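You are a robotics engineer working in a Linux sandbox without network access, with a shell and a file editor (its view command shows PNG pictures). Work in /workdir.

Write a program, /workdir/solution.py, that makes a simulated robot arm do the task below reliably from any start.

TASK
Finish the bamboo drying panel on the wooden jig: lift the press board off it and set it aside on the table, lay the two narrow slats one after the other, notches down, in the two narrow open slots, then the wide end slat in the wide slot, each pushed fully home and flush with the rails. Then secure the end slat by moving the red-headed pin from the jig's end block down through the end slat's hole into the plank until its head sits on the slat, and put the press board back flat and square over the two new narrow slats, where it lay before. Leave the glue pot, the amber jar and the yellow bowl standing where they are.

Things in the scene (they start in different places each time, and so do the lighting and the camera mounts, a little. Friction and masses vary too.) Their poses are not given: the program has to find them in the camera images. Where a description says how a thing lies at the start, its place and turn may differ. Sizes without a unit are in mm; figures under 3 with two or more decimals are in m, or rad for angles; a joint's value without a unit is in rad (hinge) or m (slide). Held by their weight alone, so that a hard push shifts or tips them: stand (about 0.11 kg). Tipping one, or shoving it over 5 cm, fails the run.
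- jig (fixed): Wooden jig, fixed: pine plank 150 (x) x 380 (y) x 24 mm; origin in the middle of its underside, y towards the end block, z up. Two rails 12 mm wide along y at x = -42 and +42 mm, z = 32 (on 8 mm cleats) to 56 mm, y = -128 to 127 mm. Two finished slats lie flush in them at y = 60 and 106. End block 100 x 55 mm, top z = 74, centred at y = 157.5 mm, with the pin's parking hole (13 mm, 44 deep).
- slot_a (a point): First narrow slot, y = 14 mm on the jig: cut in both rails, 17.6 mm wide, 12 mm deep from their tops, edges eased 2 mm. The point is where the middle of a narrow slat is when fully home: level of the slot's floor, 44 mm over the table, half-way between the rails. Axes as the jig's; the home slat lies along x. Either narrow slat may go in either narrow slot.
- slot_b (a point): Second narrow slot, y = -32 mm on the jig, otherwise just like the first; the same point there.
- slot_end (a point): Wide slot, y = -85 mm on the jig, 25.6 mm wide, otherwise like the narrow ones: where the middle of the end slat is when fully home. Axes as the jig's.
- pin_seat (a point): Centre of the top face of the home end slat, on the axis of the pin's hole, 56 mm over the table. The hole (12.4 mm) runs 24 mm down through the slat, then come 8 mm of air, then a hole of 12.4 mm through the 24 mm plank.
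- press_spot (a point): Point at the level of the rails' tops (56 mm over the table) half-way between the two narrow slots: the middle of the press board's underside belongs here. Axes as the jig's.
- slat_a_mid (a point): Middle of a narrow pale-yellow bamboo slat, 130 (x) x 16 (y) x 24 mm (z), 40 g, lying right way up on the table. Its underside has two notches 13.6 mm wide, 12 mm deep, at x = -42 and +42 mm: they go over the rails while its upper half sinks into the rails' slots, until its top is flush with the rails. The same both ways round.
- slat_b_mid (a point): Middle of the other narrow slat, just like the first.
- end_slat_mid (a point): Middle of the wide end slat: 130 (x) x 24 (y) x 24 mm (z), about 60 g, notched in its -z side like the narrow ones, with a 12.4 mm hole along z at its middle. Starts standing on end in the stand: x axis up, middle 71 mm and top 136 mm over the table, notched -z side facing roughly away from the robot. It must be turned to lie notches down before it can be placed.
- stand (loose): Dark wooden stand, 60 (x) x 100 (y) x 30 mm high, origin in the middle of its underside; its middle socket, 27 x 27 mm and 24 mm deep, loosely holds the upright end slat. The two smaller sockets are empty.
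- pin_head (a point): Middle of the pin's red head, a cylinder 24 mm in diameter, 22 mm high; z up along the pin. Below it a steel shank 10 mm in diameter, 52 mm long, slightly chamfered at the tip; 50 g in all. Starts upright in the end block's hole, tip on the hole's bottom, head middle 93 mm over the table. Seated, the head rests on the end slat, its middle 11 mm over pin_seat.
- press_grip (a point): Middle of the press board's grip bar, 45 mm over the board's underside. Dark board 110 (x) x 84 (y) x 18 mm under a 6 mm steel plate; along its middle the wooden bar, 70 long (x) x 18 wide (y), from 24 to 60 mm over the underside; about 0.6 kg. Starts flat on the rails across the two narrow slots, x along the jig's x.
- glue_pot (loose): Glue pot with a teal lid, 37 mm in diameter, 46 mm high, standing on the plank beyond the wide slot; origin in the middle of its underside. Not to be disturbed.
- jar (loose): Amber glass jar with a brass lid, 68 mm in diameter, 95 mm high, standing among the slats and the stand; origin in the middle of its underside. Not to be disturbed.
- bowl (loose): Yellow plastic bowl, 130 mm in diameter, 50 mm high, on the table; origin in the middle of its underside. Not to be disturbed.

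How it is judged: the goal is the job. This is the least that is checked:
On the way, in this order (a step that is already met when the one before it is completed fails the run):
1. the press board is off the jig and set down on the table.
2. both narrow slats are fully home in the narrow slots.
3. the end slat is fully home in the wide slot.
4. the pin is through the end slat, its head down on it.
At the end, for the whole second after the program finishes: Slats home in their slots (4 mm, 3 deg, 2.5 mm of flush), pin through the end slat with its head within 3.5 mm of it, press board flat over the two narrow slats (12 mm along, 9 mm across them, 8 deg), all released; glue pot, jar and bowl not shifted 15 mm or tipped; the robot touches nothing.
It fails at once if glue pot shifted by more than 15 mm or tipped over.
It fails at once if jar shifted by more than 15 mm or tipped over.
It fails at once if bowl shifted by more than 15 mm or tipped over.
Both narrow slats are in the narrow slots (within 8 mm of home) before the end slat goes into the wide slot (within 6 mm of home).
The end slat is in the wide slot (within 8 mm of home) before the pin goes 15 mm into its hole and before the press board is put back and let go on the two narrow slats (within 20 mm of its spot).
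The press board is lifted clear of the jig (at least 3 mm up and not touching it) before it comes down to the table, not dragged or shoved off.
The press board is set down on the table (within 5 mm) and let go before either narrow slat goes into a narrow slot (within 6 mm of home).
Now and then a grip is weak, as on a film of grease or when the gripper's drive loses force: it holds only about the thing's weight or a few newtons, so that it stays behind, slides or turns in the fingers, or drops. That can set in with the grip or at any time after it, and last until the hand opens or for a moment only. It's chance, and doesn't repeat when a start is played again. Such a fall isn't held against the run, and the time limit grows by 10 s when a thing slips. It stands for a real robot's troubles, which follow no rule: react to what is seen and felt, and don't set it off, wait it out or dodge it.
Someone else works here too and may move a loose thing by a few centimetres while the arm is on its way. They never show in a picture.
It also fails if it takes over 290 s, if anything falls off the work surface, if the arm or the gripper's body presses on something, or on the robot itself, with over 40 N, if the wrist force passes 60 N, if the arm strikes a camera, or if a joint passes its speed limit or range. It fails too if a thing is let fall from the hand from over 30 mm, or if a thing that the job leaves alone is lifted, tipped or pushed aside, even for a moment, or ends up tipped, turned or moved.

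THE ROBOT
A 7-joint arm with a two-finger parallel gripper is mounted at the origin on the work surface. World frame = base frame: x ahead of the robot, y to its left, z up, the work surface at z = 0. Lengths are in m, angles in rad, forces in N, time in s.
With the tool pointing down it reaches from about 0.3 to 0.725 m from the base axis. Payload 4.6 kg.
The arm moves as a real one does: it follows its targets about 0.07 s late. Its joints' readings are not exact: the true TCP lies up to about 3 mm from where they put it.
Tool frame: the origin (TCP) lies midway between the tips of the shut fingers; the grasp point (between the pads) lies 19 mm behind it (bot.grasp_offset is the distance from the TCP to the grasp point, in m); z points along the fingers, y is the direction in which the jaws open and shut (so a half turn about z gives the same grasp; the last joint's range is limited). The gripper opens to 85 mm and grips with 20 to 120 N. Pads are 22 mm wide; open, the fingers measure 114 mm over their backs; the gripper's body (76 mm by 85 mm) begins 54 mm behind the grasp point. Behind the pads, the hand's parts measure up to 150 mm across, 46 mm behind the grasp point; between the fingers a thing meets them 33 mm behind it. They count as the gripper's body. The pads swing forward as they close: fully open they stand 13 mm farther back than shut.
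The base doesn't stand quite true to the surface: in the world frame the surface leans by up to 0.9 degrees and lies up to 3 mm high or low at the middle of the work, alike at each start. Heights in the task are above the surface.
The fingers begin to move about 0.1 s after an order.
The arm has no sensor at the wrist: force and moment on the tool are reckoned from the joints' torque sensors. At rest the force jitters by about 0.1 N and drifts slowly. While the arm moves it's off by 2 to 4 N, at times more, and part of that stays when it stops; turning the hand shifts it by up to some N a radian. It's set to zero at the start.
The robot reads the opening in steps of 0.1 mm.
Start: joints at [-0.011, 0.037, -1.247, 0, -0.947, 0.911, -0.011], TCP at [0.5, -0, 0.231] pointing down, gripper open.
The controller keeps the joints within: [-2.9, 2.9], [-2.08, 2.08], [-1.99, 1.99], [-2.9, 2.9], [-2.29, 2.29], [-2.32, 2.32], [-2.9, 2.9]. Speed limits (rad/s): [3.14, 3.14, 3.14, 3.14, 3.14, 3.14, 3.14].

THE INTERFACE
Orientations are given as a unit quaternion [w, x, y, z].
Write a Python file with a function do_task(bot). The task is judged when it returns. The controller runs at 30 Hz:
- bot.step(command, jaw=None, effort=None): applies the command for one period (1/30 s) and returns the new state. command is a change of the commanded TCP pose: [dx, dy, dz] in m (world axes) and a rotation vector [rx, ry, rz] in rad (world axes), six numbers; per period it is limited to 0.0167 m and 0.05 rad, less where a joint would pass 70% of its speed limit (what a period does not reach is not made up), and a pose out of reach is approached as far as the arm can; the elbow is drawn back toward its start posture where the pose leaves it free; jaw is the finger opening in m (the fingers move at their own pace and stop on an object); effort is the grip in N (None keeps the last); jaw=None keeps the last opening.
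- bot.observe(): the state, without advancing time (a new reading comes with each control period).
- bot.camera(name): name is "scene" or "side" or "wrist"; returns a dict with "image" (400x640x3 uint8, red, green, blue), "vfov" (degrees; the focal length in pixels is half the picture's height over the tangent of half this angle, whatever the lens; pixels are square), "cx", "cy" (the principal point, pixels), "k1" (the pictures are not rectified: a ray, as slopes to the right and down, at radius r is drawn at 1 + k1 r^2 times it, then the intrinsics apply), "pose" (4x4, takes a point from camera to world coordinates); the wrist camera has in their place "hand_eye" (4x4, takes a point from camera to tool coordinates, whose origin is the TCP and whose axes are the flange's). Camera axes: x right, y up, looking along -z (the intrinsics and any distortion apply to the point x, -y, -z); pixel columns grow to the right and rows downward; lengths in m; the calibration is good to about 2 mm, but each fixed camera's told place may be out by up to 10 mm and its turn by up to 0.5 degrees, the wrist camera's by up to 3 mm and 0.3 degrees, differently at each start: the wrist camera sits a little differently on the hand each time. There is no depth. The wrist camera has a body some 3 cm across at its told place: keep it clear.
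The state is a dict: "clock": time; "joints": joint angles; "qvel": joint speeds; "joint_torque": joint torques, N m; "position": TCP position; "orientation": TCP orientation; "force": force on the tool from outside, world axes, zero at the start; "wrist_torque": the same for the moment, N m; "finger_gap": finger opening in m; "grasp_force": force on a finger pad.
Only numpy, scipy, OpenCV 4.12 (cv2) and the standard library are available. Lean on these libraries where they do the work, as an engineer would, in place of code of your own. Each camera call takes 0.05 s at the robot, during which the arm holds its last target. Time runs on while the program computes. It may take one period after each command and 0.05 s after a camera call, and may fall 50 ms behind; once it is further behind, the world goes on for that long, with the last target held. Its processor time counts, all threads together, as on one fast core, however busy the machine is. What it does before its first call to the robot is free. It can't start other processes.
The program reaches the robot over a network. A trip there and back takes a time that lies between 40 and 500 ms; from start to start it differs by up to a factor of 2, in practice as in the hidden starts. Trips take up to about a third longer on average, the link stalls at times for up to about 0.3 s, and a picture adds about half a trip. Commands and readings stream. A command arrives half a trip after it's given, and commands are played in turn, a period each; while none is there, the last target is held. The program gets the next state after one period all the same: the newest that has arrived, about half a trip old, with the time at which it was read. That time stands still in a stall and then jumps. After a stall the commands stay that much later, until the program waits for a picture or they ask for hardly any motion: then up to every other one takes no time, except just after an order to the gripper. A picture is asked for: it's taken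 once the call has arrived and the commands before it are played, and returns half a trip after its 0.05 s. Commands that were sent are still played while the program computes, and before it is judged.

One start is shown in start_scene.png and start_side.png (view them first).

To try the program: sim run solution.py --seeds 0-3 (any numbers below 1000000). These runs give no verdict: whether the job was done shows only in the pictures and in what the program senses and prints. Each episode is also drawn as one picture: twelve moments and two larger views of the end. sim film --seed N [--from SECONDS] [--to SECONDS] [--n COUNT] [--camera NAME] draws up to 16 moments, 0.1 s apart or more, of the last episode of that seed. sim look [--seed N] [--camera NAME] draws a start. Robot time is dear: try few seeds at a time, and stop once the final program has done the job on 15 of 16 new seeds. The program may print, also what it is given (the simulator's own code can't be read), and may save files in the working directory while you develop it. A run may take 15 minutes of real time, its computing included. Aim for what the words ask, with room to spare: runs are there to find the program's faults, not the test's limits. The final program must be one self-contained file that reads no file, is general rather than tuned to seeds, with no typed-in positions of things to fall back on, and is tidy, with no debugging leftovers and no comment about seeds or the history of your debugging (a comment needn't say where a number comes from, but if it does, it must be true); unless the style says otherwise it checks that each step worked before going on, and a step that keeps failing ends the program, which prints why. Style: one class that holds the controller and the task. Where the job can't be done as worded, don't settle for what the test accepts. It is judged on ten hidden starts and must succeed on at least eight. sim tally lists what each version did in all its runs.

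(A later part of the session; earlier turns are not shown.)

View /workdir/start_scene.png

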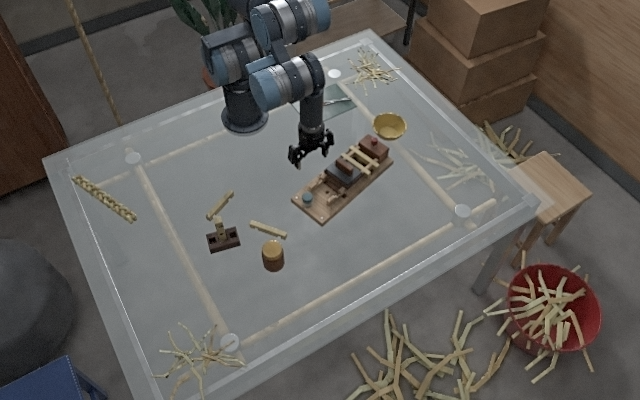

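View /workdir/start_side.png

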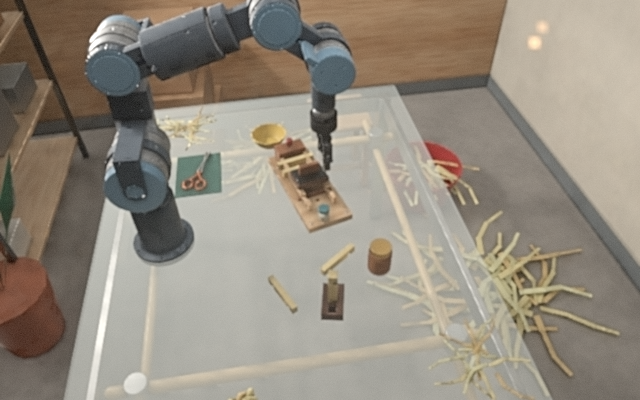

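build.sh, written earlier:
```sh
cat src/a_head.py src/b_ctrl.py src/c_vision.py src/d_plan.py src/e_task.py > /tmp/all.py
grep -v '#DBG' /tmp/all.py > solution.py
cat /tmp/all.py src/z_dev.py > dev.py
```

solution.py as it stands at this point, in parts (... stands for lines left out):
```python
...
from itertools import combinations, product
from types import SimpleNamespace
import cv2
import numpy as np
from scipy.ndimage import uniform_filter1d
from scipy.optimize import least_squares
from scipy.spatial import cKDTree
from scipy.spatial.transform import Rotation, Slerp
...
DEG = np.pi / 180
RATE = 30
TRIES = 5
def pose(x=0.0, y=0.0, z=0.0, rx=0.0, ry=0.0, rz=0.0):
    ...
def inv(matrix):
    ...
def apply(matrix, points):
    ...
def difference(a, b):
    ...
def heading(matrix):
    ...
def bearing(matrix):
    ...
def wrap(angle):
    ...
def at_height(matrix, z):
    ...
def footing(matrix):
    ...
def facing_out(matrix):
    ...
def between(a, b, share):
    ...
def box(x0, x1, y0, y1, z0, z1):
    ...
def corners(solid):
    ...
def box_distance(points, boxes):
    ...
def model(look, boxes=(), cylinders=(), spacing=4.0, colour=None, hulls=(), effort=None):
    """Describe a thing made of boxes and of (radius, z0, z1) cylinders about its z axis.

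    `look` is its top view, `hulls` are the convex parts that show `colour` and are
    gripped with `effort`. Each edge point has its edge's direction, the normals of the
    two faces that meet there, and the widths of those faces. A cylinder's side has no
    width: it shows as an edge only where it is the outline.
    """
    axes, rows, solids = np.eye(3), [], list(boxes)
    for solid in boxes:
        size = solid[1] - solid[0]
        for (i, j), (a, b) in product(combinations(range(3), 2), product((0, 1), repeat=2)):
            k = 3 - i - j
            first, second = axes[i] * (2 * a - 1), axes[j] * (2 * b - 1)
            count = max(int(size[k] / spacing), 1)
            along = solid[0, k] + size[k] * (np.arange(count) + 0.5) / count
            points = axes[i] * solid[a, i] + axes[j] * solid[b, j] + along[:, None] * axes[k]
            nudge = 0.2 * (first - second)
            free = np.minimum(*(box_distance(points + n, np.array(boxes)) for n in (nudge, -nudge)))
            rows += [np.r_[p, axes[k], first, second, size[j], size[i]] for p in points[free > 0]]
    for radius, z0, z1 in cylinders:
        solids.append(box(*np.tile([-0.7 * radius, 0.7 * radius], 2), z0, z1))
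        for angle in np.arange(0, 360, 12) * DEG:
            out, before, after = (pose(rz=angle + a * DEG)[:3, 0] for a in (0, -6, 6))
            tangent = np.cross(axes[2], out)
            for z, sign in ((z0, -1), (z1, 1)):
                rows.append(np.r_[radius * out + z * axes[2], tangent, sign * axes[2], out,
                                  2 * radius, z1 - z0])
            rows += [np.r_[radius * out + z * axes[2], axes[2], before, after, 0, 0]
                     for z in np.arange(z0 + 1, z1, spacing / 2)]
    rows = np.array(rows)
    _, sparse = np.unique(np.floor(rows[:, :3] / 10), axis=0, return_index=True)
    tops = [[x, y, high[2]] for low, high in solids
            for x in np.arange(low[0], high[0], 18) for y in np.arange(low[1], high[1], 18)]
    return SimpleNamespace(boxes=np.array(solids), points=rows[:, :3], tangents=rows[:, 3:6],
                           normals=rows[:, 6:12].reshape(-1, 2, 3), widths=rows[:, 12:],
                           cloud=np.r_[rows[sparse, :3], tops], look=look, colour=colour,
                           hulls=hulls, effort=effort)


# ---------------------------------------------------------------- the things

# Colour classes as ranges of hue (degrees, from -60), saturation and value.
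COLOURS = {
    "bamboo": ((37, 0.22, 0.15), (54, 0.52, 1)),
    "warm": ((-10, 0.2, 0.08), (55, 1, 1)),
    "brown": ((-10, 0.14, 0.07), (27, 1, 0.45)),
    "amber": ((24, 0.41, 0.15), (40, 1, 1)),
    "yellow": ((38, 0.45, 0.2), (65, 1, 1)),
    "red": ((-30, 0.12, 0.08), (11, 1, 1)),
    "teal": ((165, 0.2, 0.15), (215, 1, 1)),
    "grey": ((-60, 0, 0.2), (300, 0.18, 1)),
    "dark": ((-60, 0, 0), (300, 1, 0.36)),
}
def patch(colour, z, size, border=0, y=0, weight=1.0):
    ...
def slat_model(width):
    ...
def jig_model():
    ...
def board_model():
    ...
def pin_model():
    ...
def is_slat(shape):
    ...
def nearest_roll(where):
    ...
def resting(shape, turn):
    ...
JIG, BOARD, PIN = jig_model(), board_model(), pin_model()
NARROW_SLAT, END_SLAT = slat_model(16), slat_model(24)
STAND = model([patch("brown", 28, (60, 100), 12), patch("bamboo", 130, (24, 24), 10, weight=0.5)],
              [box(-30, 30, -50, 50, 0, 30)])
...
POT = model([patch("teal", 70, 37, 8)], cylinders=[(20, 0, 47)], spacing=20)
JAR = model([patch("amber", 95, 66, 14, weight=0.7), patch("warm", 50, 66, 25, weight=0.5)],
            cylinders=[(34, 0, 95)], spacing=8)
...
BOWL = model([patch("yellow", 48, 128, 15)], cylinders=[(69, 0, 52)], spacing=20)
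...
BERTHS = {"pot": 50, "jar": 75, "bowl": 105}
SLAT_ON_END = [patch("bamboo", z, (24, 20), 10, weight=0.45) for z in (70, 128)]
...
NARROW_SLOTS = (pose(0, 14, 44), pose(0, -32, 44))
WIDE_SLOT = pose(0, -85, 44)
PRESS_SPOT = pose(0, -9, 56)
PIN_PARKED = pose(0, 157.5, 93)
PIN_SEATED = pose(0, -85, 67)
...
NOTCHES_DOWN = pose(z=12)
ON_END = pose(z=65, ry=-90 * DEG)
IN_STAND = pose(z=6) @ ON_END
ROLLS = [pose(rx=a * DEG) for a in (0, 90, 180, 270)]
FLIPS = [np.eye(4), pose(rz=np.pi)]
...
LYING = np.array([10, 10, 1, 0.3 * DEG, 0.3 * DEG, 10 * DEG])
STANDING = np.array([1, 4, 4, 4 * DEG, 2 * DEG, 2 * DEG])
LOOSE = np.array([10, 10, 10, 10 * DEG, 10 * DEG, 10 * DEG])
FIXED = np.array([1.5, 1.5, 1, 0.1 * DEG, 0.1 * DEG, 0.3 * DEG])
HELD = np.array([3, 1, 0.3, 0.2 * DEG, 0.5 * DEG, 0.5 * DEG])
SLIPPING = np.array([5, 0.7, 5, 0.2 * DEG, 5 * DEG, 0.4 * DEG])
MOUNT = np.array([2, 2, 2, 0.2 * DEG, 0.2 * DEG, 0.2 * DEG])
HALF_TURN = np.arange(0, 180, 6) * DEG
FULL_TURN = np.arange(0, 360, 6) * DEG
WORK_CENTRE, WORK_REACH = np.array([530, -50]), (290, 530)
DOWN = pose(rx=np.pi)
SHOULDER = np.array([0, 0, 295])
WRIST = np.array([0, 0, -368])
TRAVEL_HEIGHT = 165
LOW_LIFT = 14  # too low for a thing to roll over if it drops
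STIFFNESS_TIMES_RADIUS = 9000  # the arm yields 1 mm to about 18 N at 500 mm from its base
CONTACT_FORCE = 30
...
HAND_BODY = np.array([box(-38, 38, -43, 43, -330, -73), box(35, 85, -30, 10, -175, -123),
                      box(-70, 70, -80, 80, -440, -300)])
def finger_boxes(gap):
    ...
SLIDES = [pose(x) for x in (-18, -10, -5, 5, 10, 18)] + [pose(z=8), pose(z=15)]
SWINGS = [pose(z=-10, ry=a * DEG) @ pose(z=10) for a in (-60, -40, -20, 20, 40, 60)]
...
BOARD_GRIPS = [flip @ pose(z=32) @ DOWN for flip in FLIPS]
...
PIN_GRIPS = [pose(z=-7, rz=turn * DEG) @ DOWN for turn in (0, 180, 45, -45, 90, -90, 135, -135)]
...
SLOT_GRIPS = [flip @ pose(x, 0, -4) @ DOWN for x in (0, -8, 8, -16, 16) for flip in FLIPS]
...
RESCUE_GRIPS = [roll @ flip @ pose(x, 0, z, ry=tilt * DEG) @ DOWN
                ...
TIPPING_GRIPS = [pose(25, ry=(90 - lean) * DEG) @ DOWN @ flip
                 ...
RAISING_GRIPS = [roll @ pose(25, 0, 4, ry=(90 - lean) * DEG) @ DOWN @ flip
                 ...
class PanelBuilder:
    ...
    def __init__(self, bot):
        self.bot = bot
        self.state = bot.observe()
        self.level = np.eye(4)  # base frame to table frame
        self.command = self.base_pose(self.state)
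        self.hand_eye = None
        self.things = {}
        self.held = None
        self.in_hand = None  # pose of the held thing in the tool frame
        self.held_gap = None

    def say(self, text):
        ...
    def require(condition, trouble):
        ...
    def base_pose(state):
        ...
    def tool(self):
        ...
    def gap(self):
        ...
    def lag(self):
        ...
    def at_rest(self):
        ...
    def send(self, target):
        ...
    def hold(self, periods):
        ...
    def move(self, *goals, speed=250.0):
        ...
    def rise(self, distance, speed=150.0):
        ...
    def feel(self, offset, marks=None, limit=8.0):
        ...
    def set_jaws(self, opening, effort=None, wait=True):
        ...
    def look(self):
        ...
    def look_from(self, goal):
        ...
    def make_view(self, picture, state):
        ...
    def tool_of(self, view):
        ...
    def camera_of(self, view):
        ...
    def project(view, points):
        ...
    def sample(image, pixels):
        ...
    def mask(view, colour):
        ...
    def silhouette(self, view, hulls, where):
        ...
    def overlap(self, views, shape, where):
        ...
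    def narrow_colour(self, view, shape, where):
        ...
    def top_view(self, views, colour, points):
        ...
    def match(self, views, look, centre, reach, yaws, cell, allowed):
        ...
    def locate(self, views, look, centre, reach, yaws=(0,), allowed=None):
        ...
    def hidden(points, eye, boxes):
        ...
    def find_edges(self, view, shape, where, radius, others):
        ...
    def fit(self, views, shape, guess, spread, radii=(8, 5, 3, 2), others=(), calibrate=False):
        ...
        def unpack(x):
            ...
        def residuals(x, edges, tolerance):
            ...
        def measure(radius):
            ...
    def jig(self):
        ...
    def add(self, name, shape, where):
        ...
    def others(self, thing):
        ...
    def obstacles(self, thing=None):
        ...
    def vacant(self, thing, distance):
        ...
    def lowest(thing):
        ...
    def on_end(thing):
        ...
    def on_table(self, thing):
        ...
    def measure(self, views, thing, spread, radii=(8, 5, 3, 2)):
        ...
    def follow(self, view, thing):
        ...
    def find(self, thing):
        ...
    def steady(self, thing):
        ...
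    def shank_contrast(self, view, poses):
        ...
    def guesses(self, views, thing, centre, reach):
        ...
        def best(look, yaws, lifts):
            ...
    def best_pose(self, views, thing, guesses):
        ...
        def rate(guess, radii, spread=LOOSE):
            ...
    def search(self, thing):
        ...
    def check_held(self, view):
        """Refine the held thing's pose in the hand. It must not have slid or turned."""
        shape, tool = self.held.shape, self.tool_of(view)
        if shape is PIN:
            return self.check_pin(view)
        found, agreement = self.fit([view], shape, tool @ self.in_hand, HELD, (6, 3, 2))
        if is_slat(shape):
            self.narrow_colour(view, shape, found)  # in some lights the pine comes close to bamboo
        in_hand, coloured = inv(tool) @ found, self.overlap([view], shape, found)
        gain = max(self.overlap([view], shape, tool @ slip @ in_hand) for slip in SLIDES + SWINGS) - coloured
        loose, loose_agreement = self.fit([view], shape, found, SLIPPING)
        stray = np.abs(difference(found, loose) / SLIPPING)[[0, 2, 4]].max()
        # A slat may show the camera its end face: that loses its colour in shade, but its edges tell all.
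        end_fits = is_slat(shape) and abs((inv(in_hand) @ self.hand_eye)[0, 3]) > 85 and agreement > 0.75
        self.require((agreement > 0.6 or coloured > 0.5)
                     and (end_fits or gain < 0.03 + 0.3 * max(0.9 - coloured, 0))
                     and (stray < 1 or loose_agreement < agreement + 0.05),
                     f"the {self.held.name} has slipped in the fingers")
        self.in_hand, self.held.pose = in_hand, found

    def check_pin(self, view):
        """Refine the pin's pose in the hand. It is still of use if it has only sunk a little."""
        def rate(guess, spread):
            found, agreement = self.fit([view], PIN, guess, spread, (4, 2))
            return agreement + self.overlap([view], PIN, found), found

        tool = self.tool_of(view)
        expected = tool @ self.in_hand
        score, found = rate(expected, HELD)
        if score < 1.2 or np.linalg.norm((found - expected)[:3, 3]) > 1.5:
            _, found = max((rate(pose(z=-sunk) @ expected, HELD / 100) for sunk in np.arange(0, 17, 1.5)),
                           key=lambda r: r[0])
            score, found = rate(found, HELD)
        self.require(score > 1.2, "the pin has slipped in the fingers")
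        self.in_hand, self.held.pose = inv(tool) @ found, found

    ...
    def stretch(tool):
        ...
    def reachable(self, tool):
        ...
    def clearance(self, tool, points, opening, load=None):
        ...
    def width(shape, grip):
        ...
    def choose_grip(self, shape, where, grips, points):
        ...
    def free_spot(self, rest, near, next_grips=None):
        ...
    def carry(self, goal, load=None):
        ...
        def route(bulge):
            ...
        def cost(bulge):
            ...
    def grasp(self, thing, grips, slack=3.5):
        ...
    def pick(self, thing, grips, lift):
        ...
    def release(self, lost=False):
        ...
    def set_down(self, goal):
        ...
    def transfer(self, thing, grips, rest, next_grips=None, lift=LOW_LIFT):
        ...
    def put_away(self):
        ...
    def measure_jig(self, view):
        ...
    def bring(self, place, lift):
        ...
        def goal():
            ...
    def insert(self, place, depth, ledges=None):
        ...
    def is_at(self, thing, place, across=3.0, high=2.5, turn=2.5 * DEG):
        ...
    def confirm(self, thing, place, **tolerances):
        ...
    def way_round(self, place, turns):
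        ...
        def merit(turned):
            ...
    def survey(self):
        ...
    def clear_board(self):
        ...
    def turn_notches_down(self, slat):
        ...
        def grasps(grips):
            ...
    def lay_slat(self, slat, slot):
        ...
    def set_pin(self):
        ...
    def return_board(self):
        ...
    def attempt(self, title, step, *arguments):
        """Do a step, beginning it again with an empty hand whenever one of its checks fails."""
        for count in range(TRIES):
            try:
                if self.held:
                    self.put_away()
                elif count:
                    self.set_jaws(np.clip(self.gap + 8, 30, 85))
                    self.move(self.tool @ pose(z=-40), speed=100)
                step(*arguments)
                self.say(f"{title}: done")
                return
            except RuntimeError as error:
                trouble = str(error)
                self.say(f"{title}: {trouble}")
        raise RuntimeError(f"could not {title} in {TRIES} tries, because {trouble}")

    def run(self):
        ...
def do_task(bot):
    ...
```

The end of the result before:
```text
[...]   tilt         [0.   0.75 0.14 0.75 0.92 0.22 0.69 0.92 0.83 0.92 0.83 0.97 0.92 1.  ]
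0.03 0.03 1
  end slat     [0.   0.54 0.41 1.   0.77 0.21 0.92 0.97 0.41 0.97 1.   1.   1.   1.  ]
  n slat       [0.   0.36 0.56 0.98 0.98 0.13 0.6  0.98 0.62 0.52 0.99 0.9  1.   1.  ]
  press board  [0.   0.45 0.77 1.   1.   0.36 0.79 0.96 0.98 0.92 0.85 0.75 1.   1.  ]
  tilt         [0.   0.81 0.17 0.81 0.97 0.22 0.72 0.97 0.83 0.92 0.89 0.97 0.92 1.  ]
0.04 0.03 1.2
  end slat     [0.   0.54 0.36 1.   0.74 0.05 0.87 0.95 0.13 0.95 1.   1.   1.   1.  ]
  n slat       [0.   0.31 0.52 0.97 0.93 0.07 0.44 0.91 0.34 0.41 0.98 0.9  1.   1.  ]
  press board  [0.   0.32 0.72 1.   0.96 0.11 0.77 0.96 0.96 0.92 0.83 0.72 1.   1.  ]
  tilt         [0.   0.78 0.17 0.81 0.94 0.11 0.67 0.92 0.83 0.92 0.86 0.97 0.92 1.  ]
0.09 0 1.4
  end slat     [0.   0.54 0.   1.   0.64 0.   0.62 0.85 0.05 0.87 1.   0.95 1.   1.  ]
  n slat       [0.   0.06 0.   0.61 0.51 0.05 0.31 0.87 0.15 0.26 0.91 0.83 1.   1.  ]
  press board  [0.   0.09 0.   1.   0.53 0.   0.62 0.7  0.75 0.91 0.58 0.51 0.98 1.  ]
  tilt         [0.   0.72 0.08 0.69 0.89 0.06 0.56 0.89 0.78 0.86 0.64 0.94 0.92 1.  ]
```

```bash
cd /workdir && python3 - <<'E'
import glob
def sub(old,new):
    hits=[f for f in glob.glob('src/[a-e]_*.py') if old in open(f).read()]
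    assert len(hits)==1,(old,hits)
    t=open(hits[0]).read(); assert t.count(old)==1,old
    open(hits[0],'w').write(t.replace(old,new))
sub('(11, 1, 1)),','(17, 1, 1)),')
sub('''        self.held_gap = None
''','''        self.held_gap = None
        self.retries = 0  # of the present step
''')
sub('''        self.require((agreement > 0.6 or coloured > 0.5)
                     and (end_fits or gain < 0.03 + 0.3 * max(0.9 - coloured, 0))
                     and (stray < 1 or loose_agreement < agreement + 0.05),
''','''        # A trick of the light comes back with every try, so each one asks for clearer signs of a slip.
        allowed = (0.06 if agreement > 0.85 else 0.03) + 0.3 * max(0.9 - coloured, 0) + 0.015 * self.retries
        self.require((agreement > 0.6 or coloured > 0.5) and (end_fits or gain < allowed)
                     and (stray < 1 + 0.1 * self.retries or loose_agreement < agreement + 0.05),
''')
sub('self.require(score > 1.2, "the pin','self.require(score > 1.15 - 0.05 * self.retries, "the pin')
sub('''        for count in range(TRIES):
            try:
''','''        for count in range(TRIES):
            self.retries = count
            try:
''')
E
sh build.sh; sim run solution.py --seeds 301 2>&1 | grep -v ': done'
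```

```text
seed 301: ran (151.73 s, 2.78 s of it while the program computed)
  peaks (forces smoothed over 0.04 s; joint_speed as a share of its limit): {'wrist_N': 27.34, 'joint_speed': 0.58}; upsets: ['slat_a was moved 23 mm at 29.9 s']
  printed:
      51.7 s  the first slat is seen (0.0, -0.1, -0.2) mm from its place
      75.0 s  the second slat is seen (0.6, 0.1, -0.4) mm from its place
     114.4 s  the end slat is seen (0.5, -0.2, -0.1) mm from its place
     134.3 s  the pin is seen (0.9, 0.4, -0.6) mm from its place
     150.3 s  the press board is seen (1.7, -0.2, -1.5) mm from its place
seed 301 drawn, picture: /workdir/pics/film_69_301.png
1 run
```

```bash
cd /workdir && sim run solution.py --seeds 400-407 > final3a.txt 2>&1; grep -v ': done\|drawn' final3a.txt; sim tally | tail -1
```

```text
seed 400: ran (177.42 s, 2.68 s of it while the program computed)
  peaks (forces smoothed over 0.04 s; joint_speed as a share of its limit): {'wrist_N': 29.35, 'joint_speed': 0.59}
  printed:
      52.5 s  the first slat is seen (0.6, 0.0, -0.4) mm from its place
      63.1 s  lay the second slat: the second slat has slipped in the fingers
      76.9 s  lay the second slat: the second slat has slipped in the fingers
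      99.6 s  the second slat is seen (0.5, 0.1, -0.3) mm from its place
     139.1 s  the end slat is seen (0.6, 0.1, 0.4) mm from its place
     159.4 s  the pin is seen (0.6, 0.4, -0.5) mm from its place
     175.9 s  the press board is seen (1.6, -0.1, -1.7) mm from its place
seed 401: ran (163.62 s, 2.67 s of it while the program computed)
  peaks (forces smoothed over 0.04 s; joint_speed as a share of its limit): {'wrist_N': 28.9, 'joint_speed': 0.56}; upsets: ['slat_a was moved 19 mm at 31.3 s']
  printed:
      41.7 s  lay the first slat: the grip on the first slat is weak
      65.0 s  the first slat is seen (0.0, 0.3, -0.1) mm from its place
      87.9 s  the second slat is seen (0.2, 0.2, 0.6) mm from its place
     126.5 s  the end slat is seen (0.2, 0.0, 0.3) mm from its place
     146.6 s  the pin is seen (0.7, 0.7, -0.2) mm from its place
     162.2 s  the press board is seen (1.5, -0.7, -1.3) mm from its place
seed 402: ran (166.64 s, 2.77 s of it while the program computed)
  peaks (forces smoothed over 0.04 s; joint_speed as a share of its limit): {'wrist_N': 31.43, 'joint_speed': 0.58}; upsets: ['slat_a was moved 20 mm at 67.7 s']
  printed:
      44.2 s  lay the first slat: the first slat has slipped in the fingers
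      66.4 s  the first slat is seen (0.4, 0.3, -0.4) mm from its place
      89.7 s  the second slat is seen (0.5, 0.2, -0.3) mm from its place
     128.9 s  the end slat is seen (0.4, -0.0, -0.7) mm from its place
     148.9 s  the pin is seen (0.5, 0.8, -2.2) mm from its place
     165.2 s  the press board is seen (1.4, -0.2, -1.6) mm from its place
seed 403: ran (160.69 s, 2.67 s of it while the program computed)
  peaks (forces smoothed over 0.04 s; joint_speed as a share of its limit): {'wrist_N': 28.39, 'joint_speed': 0.47}; upsets: ['slat_a was moved 28 mm at 31.6 s']
  printed:
      52.5 s  the first slat is seen (0.3, -0.6, -1.4) mm from its place
      76.3 s  the second slat is seen (0.5, -0.1, -0.8) mm from its place
     122.6 s  the end slat is seen (0.5, -0.2, -0.0) mm from its place
     143.8 s  the pin is seen (0.8, -0.2, -0.7) mm from its place
     159.2 s  the press board is seen (1.9, -0.3, -2.0) mm from its place
seed 404: ran (147.62 s, 2.65 s of it while the program computed)
  peaks (forces smoothed over 0.04 s; joint_speed as a share of its limit): {'wrist_N': 27.7, 'joint_speed': 0.59}; upsets: ['slat_a was moved 27 mm at 30.9 s']
  printed:
      51.9 s  the first slat is seen (0.4, -0.3, -1.2) mm from its place
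      73.1 s  the second slat is seen (0.6, 0.4, -0.5) mm from its place
     111.0 s  the end slat is seen (0.3, -0.4, -0.2) mm from its place
     130.5 s  the pin is seen (0.6, 0.3, -2.0) mm from its place
     146.2 s  the press board is seen (1.0, 0.4, -1.9) mm from its place
seed 405: ran (168.58 s, 2.46 s of it while the program computed)
  peaks (forces smoothed over 0.04 s; joint_speed as a share of its limit): {'wrist_N': 23.43, 'joint_speed': 0.65}
  printed:
      44.6 s  lay the first slat: the first slat has slipped in the fingers
      66.8 s  the first slat is seen (0.5, -0.1, -0.8) mm from its place
      89.2 s  the second slat is seen (0.6, -0.4, -0.5) mm from its place
     129.8 s  the end slat is seen (0.3, -0.7, -0.5) mm from its place
     149.6 s  the pin is seen (0.8, 0.2, -2.0) mm from its place
     167.1 s  the press board is seen (0.5, 0.2, -1.5) mm from its place
seed 406: ran (156.85 s, 2.65 s of it while the program computed)
  peaks (forces smoothed over 0.04 s; joint_speed as a share of its limit): {'wrist_N': 26.53, 'joint_speed': 0.64}
  printed:
      56.0 s  the first slat is seen (0.3, 0.5, -0.6) mm from its place
      81.1 s  the second slat is seen (0.5, 0.3, -0.0) mm from its place
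     119.5 s  the end slat is seen (0.4, 0.4, -0.2) mm from its place
     139.5 s  the pin is seen (1.1, 0.7, -1.0) mm from its place
     155.4 s  the press board is seen (0.9, 0.3, -2.1) mm from its place
seed 407: ran (209.52 s, 2.62 s of it while the program computed)
  peaks (forces smoothed over 0.04 s; joint_speed as a share of its limit): {'wrist_N': 29.96, 'joint_speed': 0.61}
  printed:
      58.0 s  the first slat is seen (0.5, -0.3, -1.0) mm from its place
      71.0 s  lay the second slat: the grip on the second slat is weak
      94.9 s  the second slat is seen (0.5, -0.4, -0.4) mm from its place
     128.2 s  lay the end slat: the grip on the end slat is weak
     145.4 s  lay the end slat: the grip on the end slat is weak
     170.3 s  the end slat is seen (0.1, -0.2, 0.2) mm from its place
     191.4 s  the pin is seen (0.4, 0.3, -2.3) mm from its place
     208.0 s  the press board is seen (1.2, 0.3, -2.3) mm from its place
8 run
version 21, solution.py as it stands: 9 runs, on seeds 301,400-407; peak wrist force 31 N, highest fall 0 mm, largest shift of a thing to be left alone 0 mm
```

```bash
cd /workdir && sim run solution.py --seeds 408-415 > final3b.txt 2>&1; grep -v ': done\|drawn' final3b.txt; sim tally | tail -1
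```

```text
seed 408: ran (173.4 s, 2.78 s of it while the program computed)
  peaks (forces smoothed over 0.04 s; joint_speed as a share of its limit): {'wrist_N': 27.59, 'joint_speed': 0.68}; upsets: ['slat_a was moved 26 mm at 32.3 s']
  printed:
      59.0 s  the first slat is seen (-0.2, 0.1, -1.1) mm from its place
      86.4 s  the second slat is seen (0.1, 0.2, -1.6) mm from its place
     132.9 s  the end slat is seen (0.3, -0.0, -0.6) mm from its place
     155.3 s  the pin is seen (0.9, 0.4, -1.0) mm from its place
     171.9 s  the press board is seen (1.9, 0.3, -1.0) mm from its place
seed 409: ran (163.75 s, 2.82 s of it while the program computed)
  peaks (forces smoothed over 0.04 s; joint_speed as a share of its limit): {'wrist_N': 29.4, 'joint_speed': 0.59}
  printed:
      67.4 s  the first slat is seen (0.3, -0.4, -0.6) mm from its place
      88.8 s  the second slat is seen (0.8, -0.1, -0.5) mm from its place
     127.1 s  the end slat is seen (0.7, -0.3, -0.7) mm from its place
     146.4 s  the pin is seen (0.7, 0.4, -1.7) mm from its place
     162.3 s  the press board is seen (1.2, -0.1, -2.0) mm from its place
seed 410: ran (154.82 s, 2.53 s of it while the program computed)
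  peaks (forces smoothed over 0.04 s; joint_speed as a share of its limit): {'wrist_N': 40.77, 'joint_speed': 0.69}
  printed:
      52.4 s  the first slat is seen (0.1, -0.3, -0.8) mm from its place
      78.5 s  the second slat is seen (0.3, 0.1, -0.6) mm from its place
     116.7 s  the end slat is seen (0.1, -0.1, -0.9) mm from its place
     137.0 s  the pin is seen (0.4, 0.5, -2.6) mm from its place
     153.4 s  the press board is seen (0.9, 0.3, -1.9) mm from its place
seed 411: ran (146.42 s, 2.74 s of it while the program computed)
  peaks (forces smoothed over 0.04 s; joint_speed as a share of its limit): {'wrist_N': 28.15, 'joint_speed': 0.67}; upsets: ['slat_a was moved 29 mm at 30.2 s']
  printed:
      48.7 s  the first slat is seen (0.7, 0.1, -0.5) mm from its place
      69.8 s  the second slat is seen (0.1, 0.2, -0.5) mm from its place
     109.8 s  the end slat is seen (0.1, -0.4, -0.1) mm from its place
     129.3 s  the pin is seen (0.5, 0.3, -2.2) mm from its place
     145.0 s  the press board is seen (1.3, 0.1, -1.9) mm from its place
seed 412: ran (168.9 s, 2.75 s of it while the program computed)
  peaks (forces smoothed over 0.04 s; joint_speed as a share of its limit): {'wrist_N': 27.82, 'joint_speed': 0.69}
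  printed:
      58.3 s  the first slat is seen (0.3, -0.3, -1.3) mm from its place
      81.4 s  the second slat is seen (0.6, -0.3, -0.7) mm from its place
     128.4 s  the end slat is seen (0.4, 0.2, -1.0) mm from its place
     150.2 s  the pin is seen (0.1, 0.7, -3.7) mm from its place
     167.4 s  the press board is seen (0.9, 0.1, -2.1) mm from its place
seed 413: ran (147.47 s, 2.78 s of it while the program computed)
  peaks (forces smoothed over 0.04 s; joint_speed as a share of its limit): {'wrist_N': 27.03, 'joint_speed': 0.47}; upsets: ['slat_a was moved 29 mm at 51.8 s']
  printed:
      50.1 s  the first slat is seen (-0.5, 0.4, -0.5) mm from its place
      73.2 s  the second slat is seen (0.4, -0.1, -0.3) mm from its place
     111.7 s  the end slat is seen (0.4, 0.2, -0.1) mm from its place
     131.1 s  the pin is seen (0.8, 1.0, -1.7) mm from its place
     146.0 s  the press board is seen (1.8, 0.1, -2.3) mm from its place
seed 414: ran (157.42 s, 2.69 s of it while the program computed)
  peaks (forces smoothed over 0.04 s; joint_speed as a share of its limit): {'wrist_N': 28.49, 'joint_speed': 0.53}
  printed:
      52.1 s  the first slat is seen (0.5, -0.3, -0.2) mm from its place
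      74.9 s  the second slat is seen (0.5, -0.2, -0.5) mm from its place
     119.5 s  the end slat is seen (0.7, -0.1, -0.3) mm from its place
     139.4 s  the pin is seen (1.0, 0.7, -1.8) mm from its place
     156.0 s  the press board is seen (1.3, 0.4, -2.2) mm from its place
seed 415: ran (168.65 s, 2.57 s of it while the program computed)
  peaks (forces smoothed over 0.04 s; joint_speed as a share of its limit): {'wrist_N': 27.95, 'joint_speed': 0.49}
  printed:
      42.6 s  lay the first slat: the first slat has slipped in the fingers
      66.3 s  the first slat is seen (0.5, 0.2, -0.2) mm from its place
      89.2 s  the second slat is seen (0.4, 0.1, -0.4) mm from its place
     130.4 s  the end slat is seen (0.6, 0.1, -0.1) mm from its place
     151.1 s  the pin is seen (0.9, 0.5, -1.2) mm from its place
     167.2 s  the press board is seen (1.8, -0.0, -2.0) mm from its place
8 run
version 21, solution.py as it stands: 17 runs, on seeds 301,400-415; peak wrist force 41 N, highest fall 0 mm, largest shift of a thing to be left alone 0 mm
```

```bash
cd /workdir && cat > endsheet.py <<'E'
import cv2,numpy as np,subprocess
def film(s,a,b,n,c):
    return cv2.imread(subprocess.run(f'sim film --seed {s} --from {a} --to {b} --n {n} --camera {c}',shell=True,capture_output=True,text=True).stdout.split()[-1])
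T=[]
for s in range(400,416):
    t=film(s,0,290,2,'wrist')[30:330,630:1130].copy();cv2.putText(t,str(s),(4,22),0,.8,(0,0,255),2);T.append(t)
cv2.imwrite('m.png',np.vstack([np.hstack(T[i:i+4]) for i in range(0,16,4)]))
R=[]
for s,t in ((400,63.1),(400,76.9),(402,44.2),(405,44.6),(415,42.6)):
    im=film(s,t-6.5,t-1,12,'wrist')
    R.append(np.hstack([im[r*225:r*225+225,c*300+105:c*300+215] for r in range(3) for c in range(4)]))
cv2.imwrite('a.png',cv2.resize(np.vstack([r[50:200] for r in R]),None,fx=1.5,fy=1.5))
E
python3 endsheet.py; grep -n -i 'seed\|DBG\|open(\|debug' solution.py; python3 -m pyflakes solution.py 2>&1 | head -3; wc -l solution.py
```

View /workdir/m.png

View /workdir/a.png

```text
1277 solution.py
```

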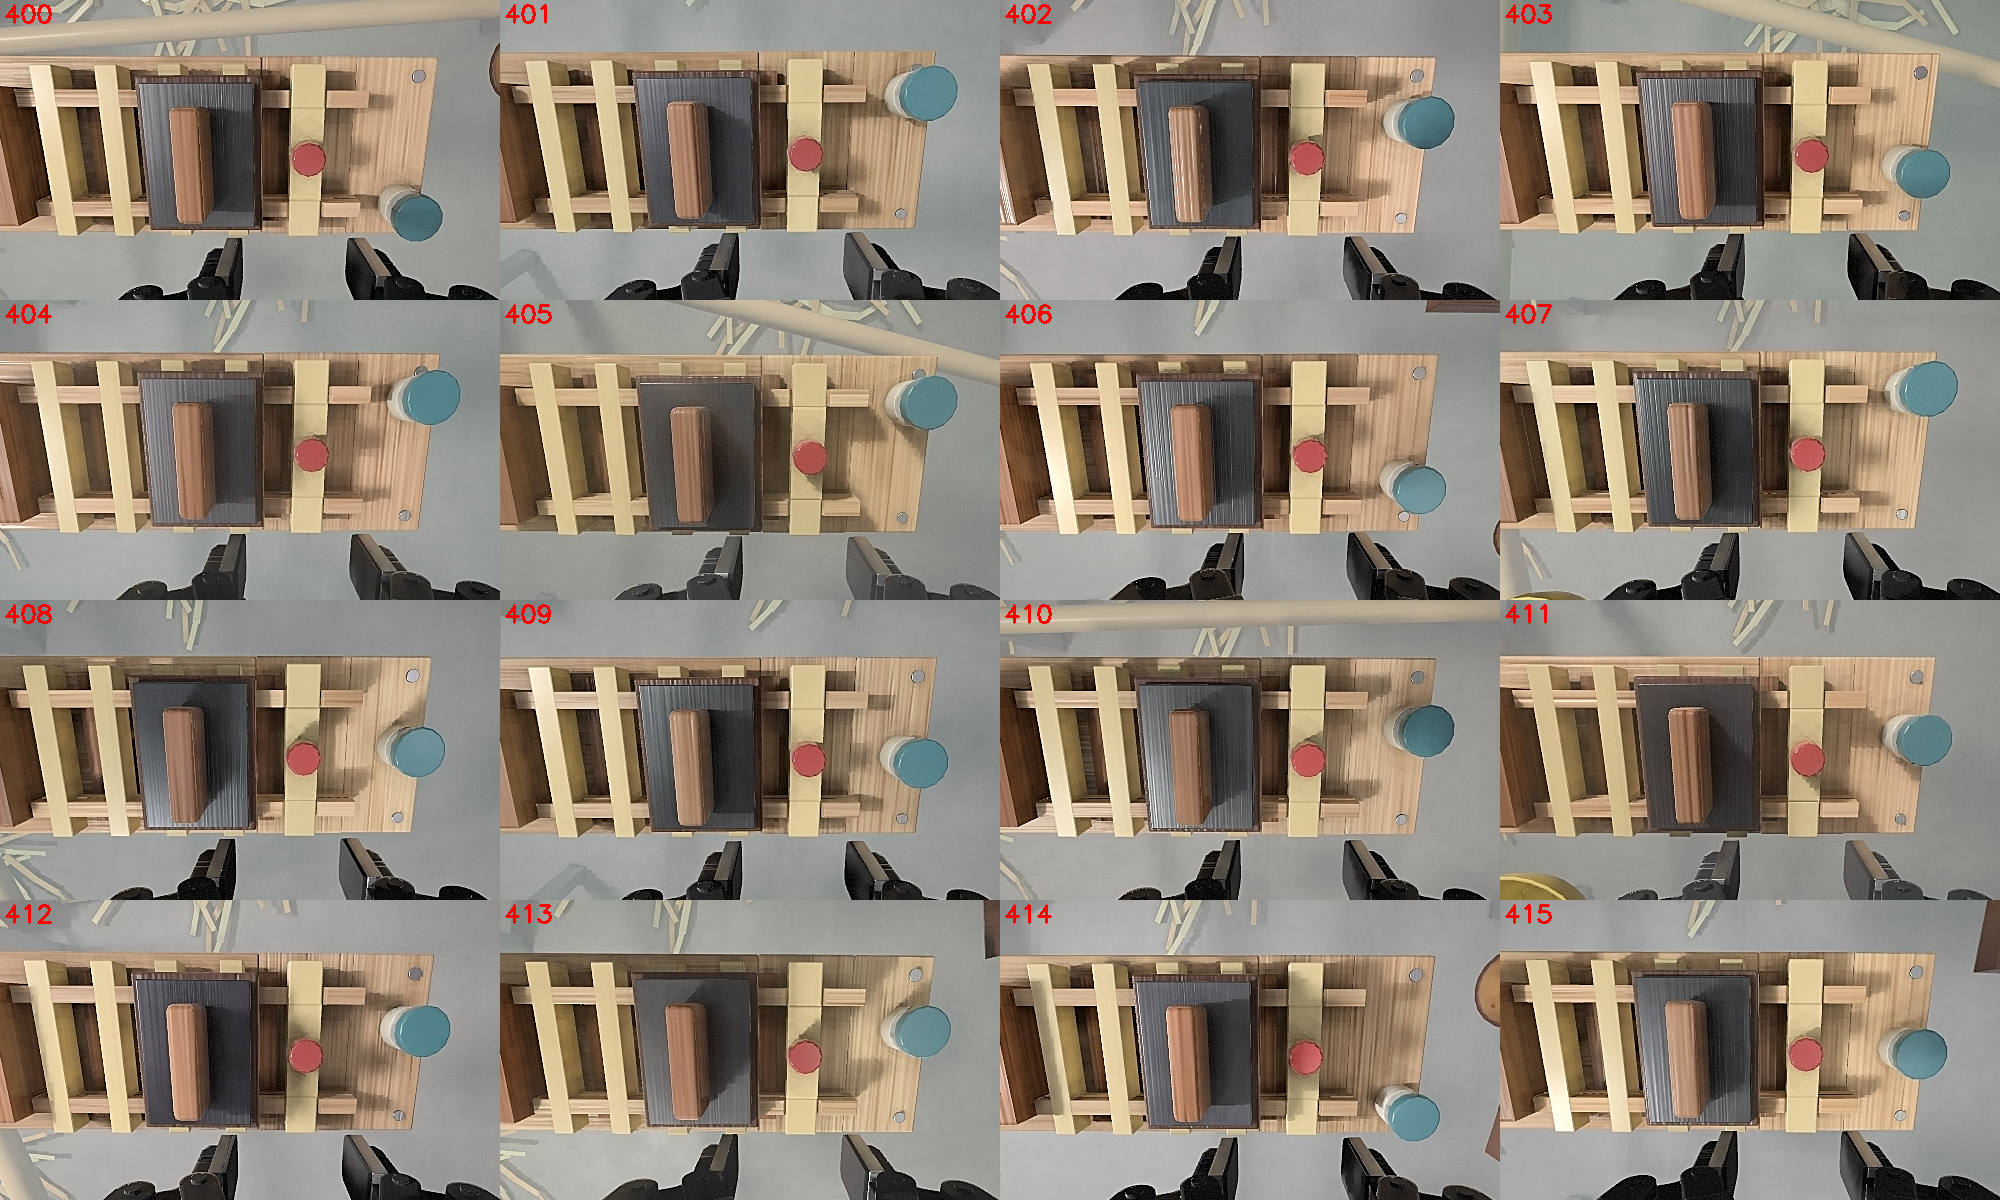

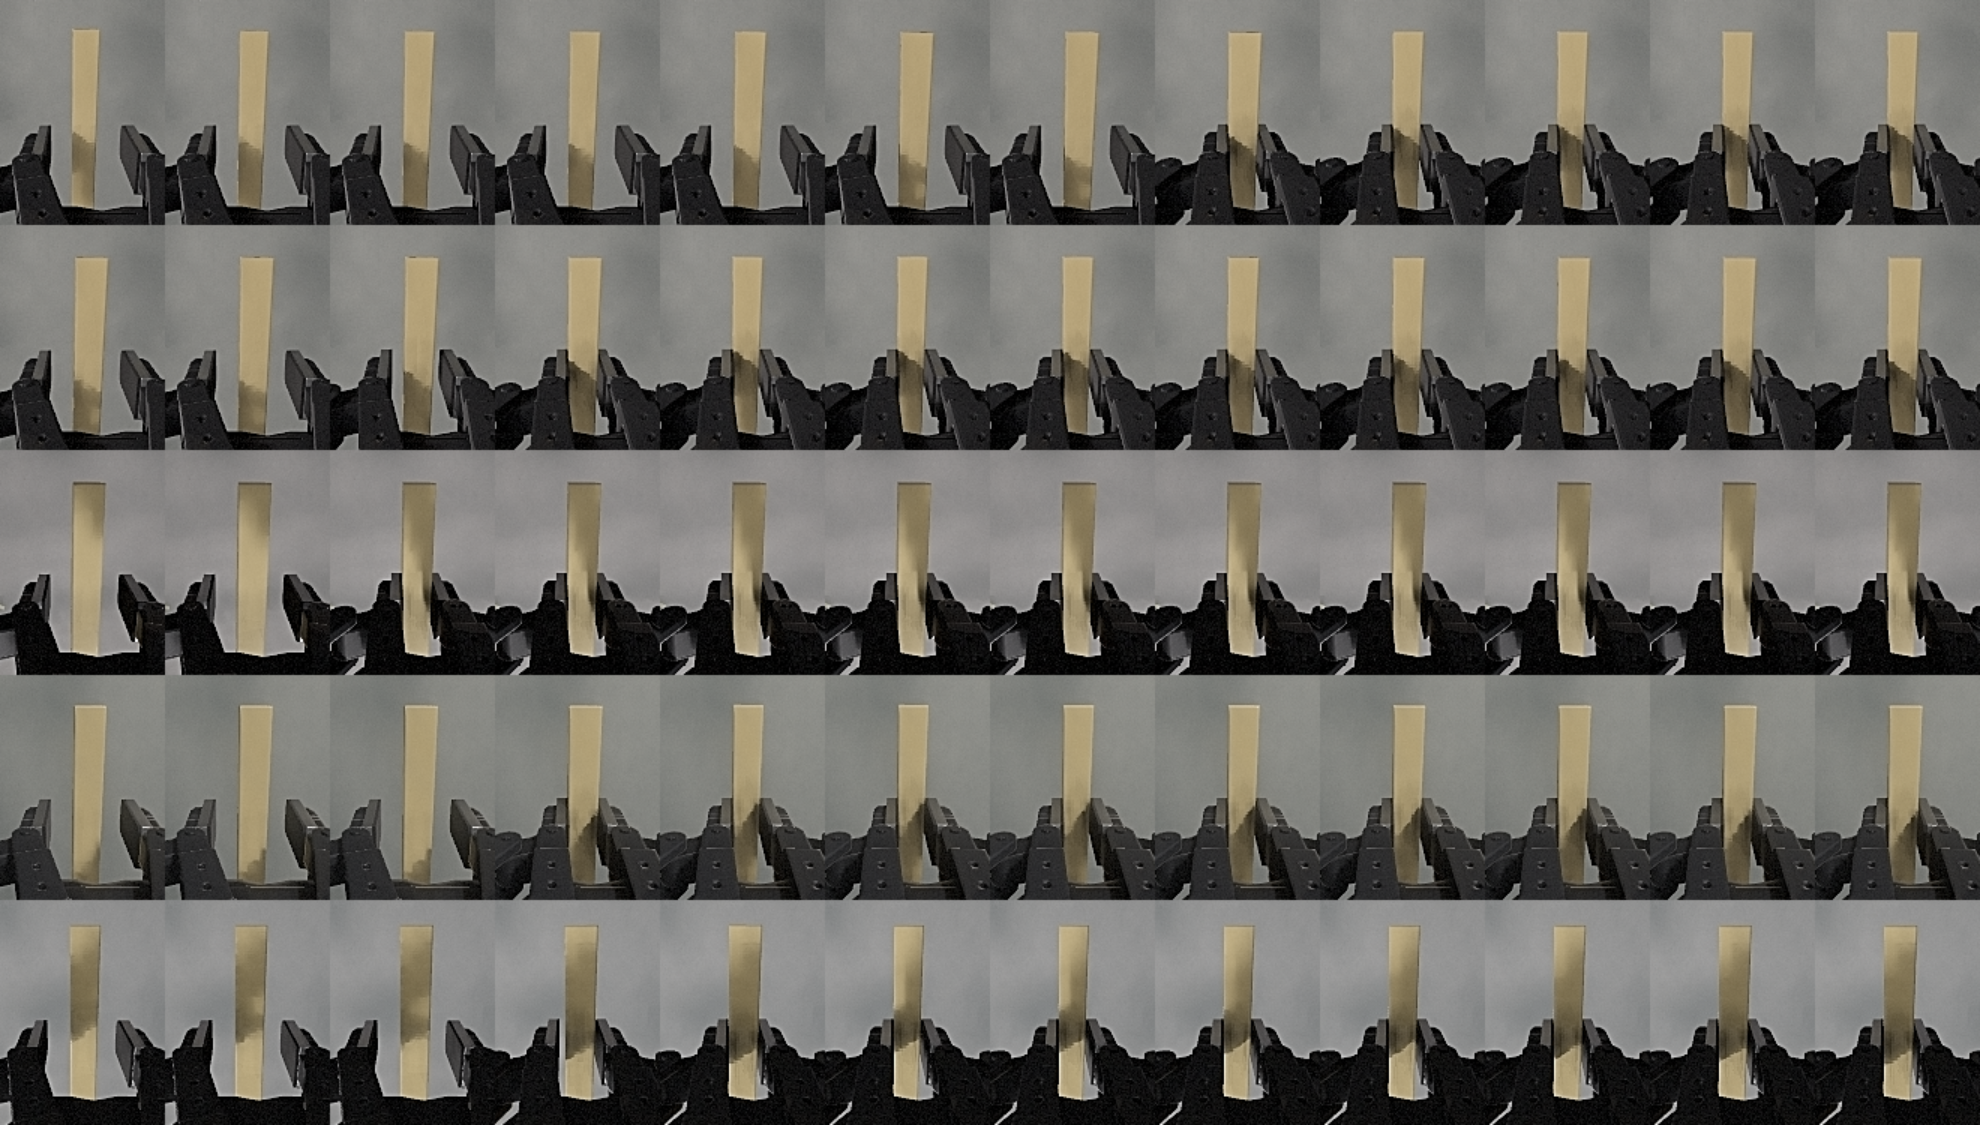

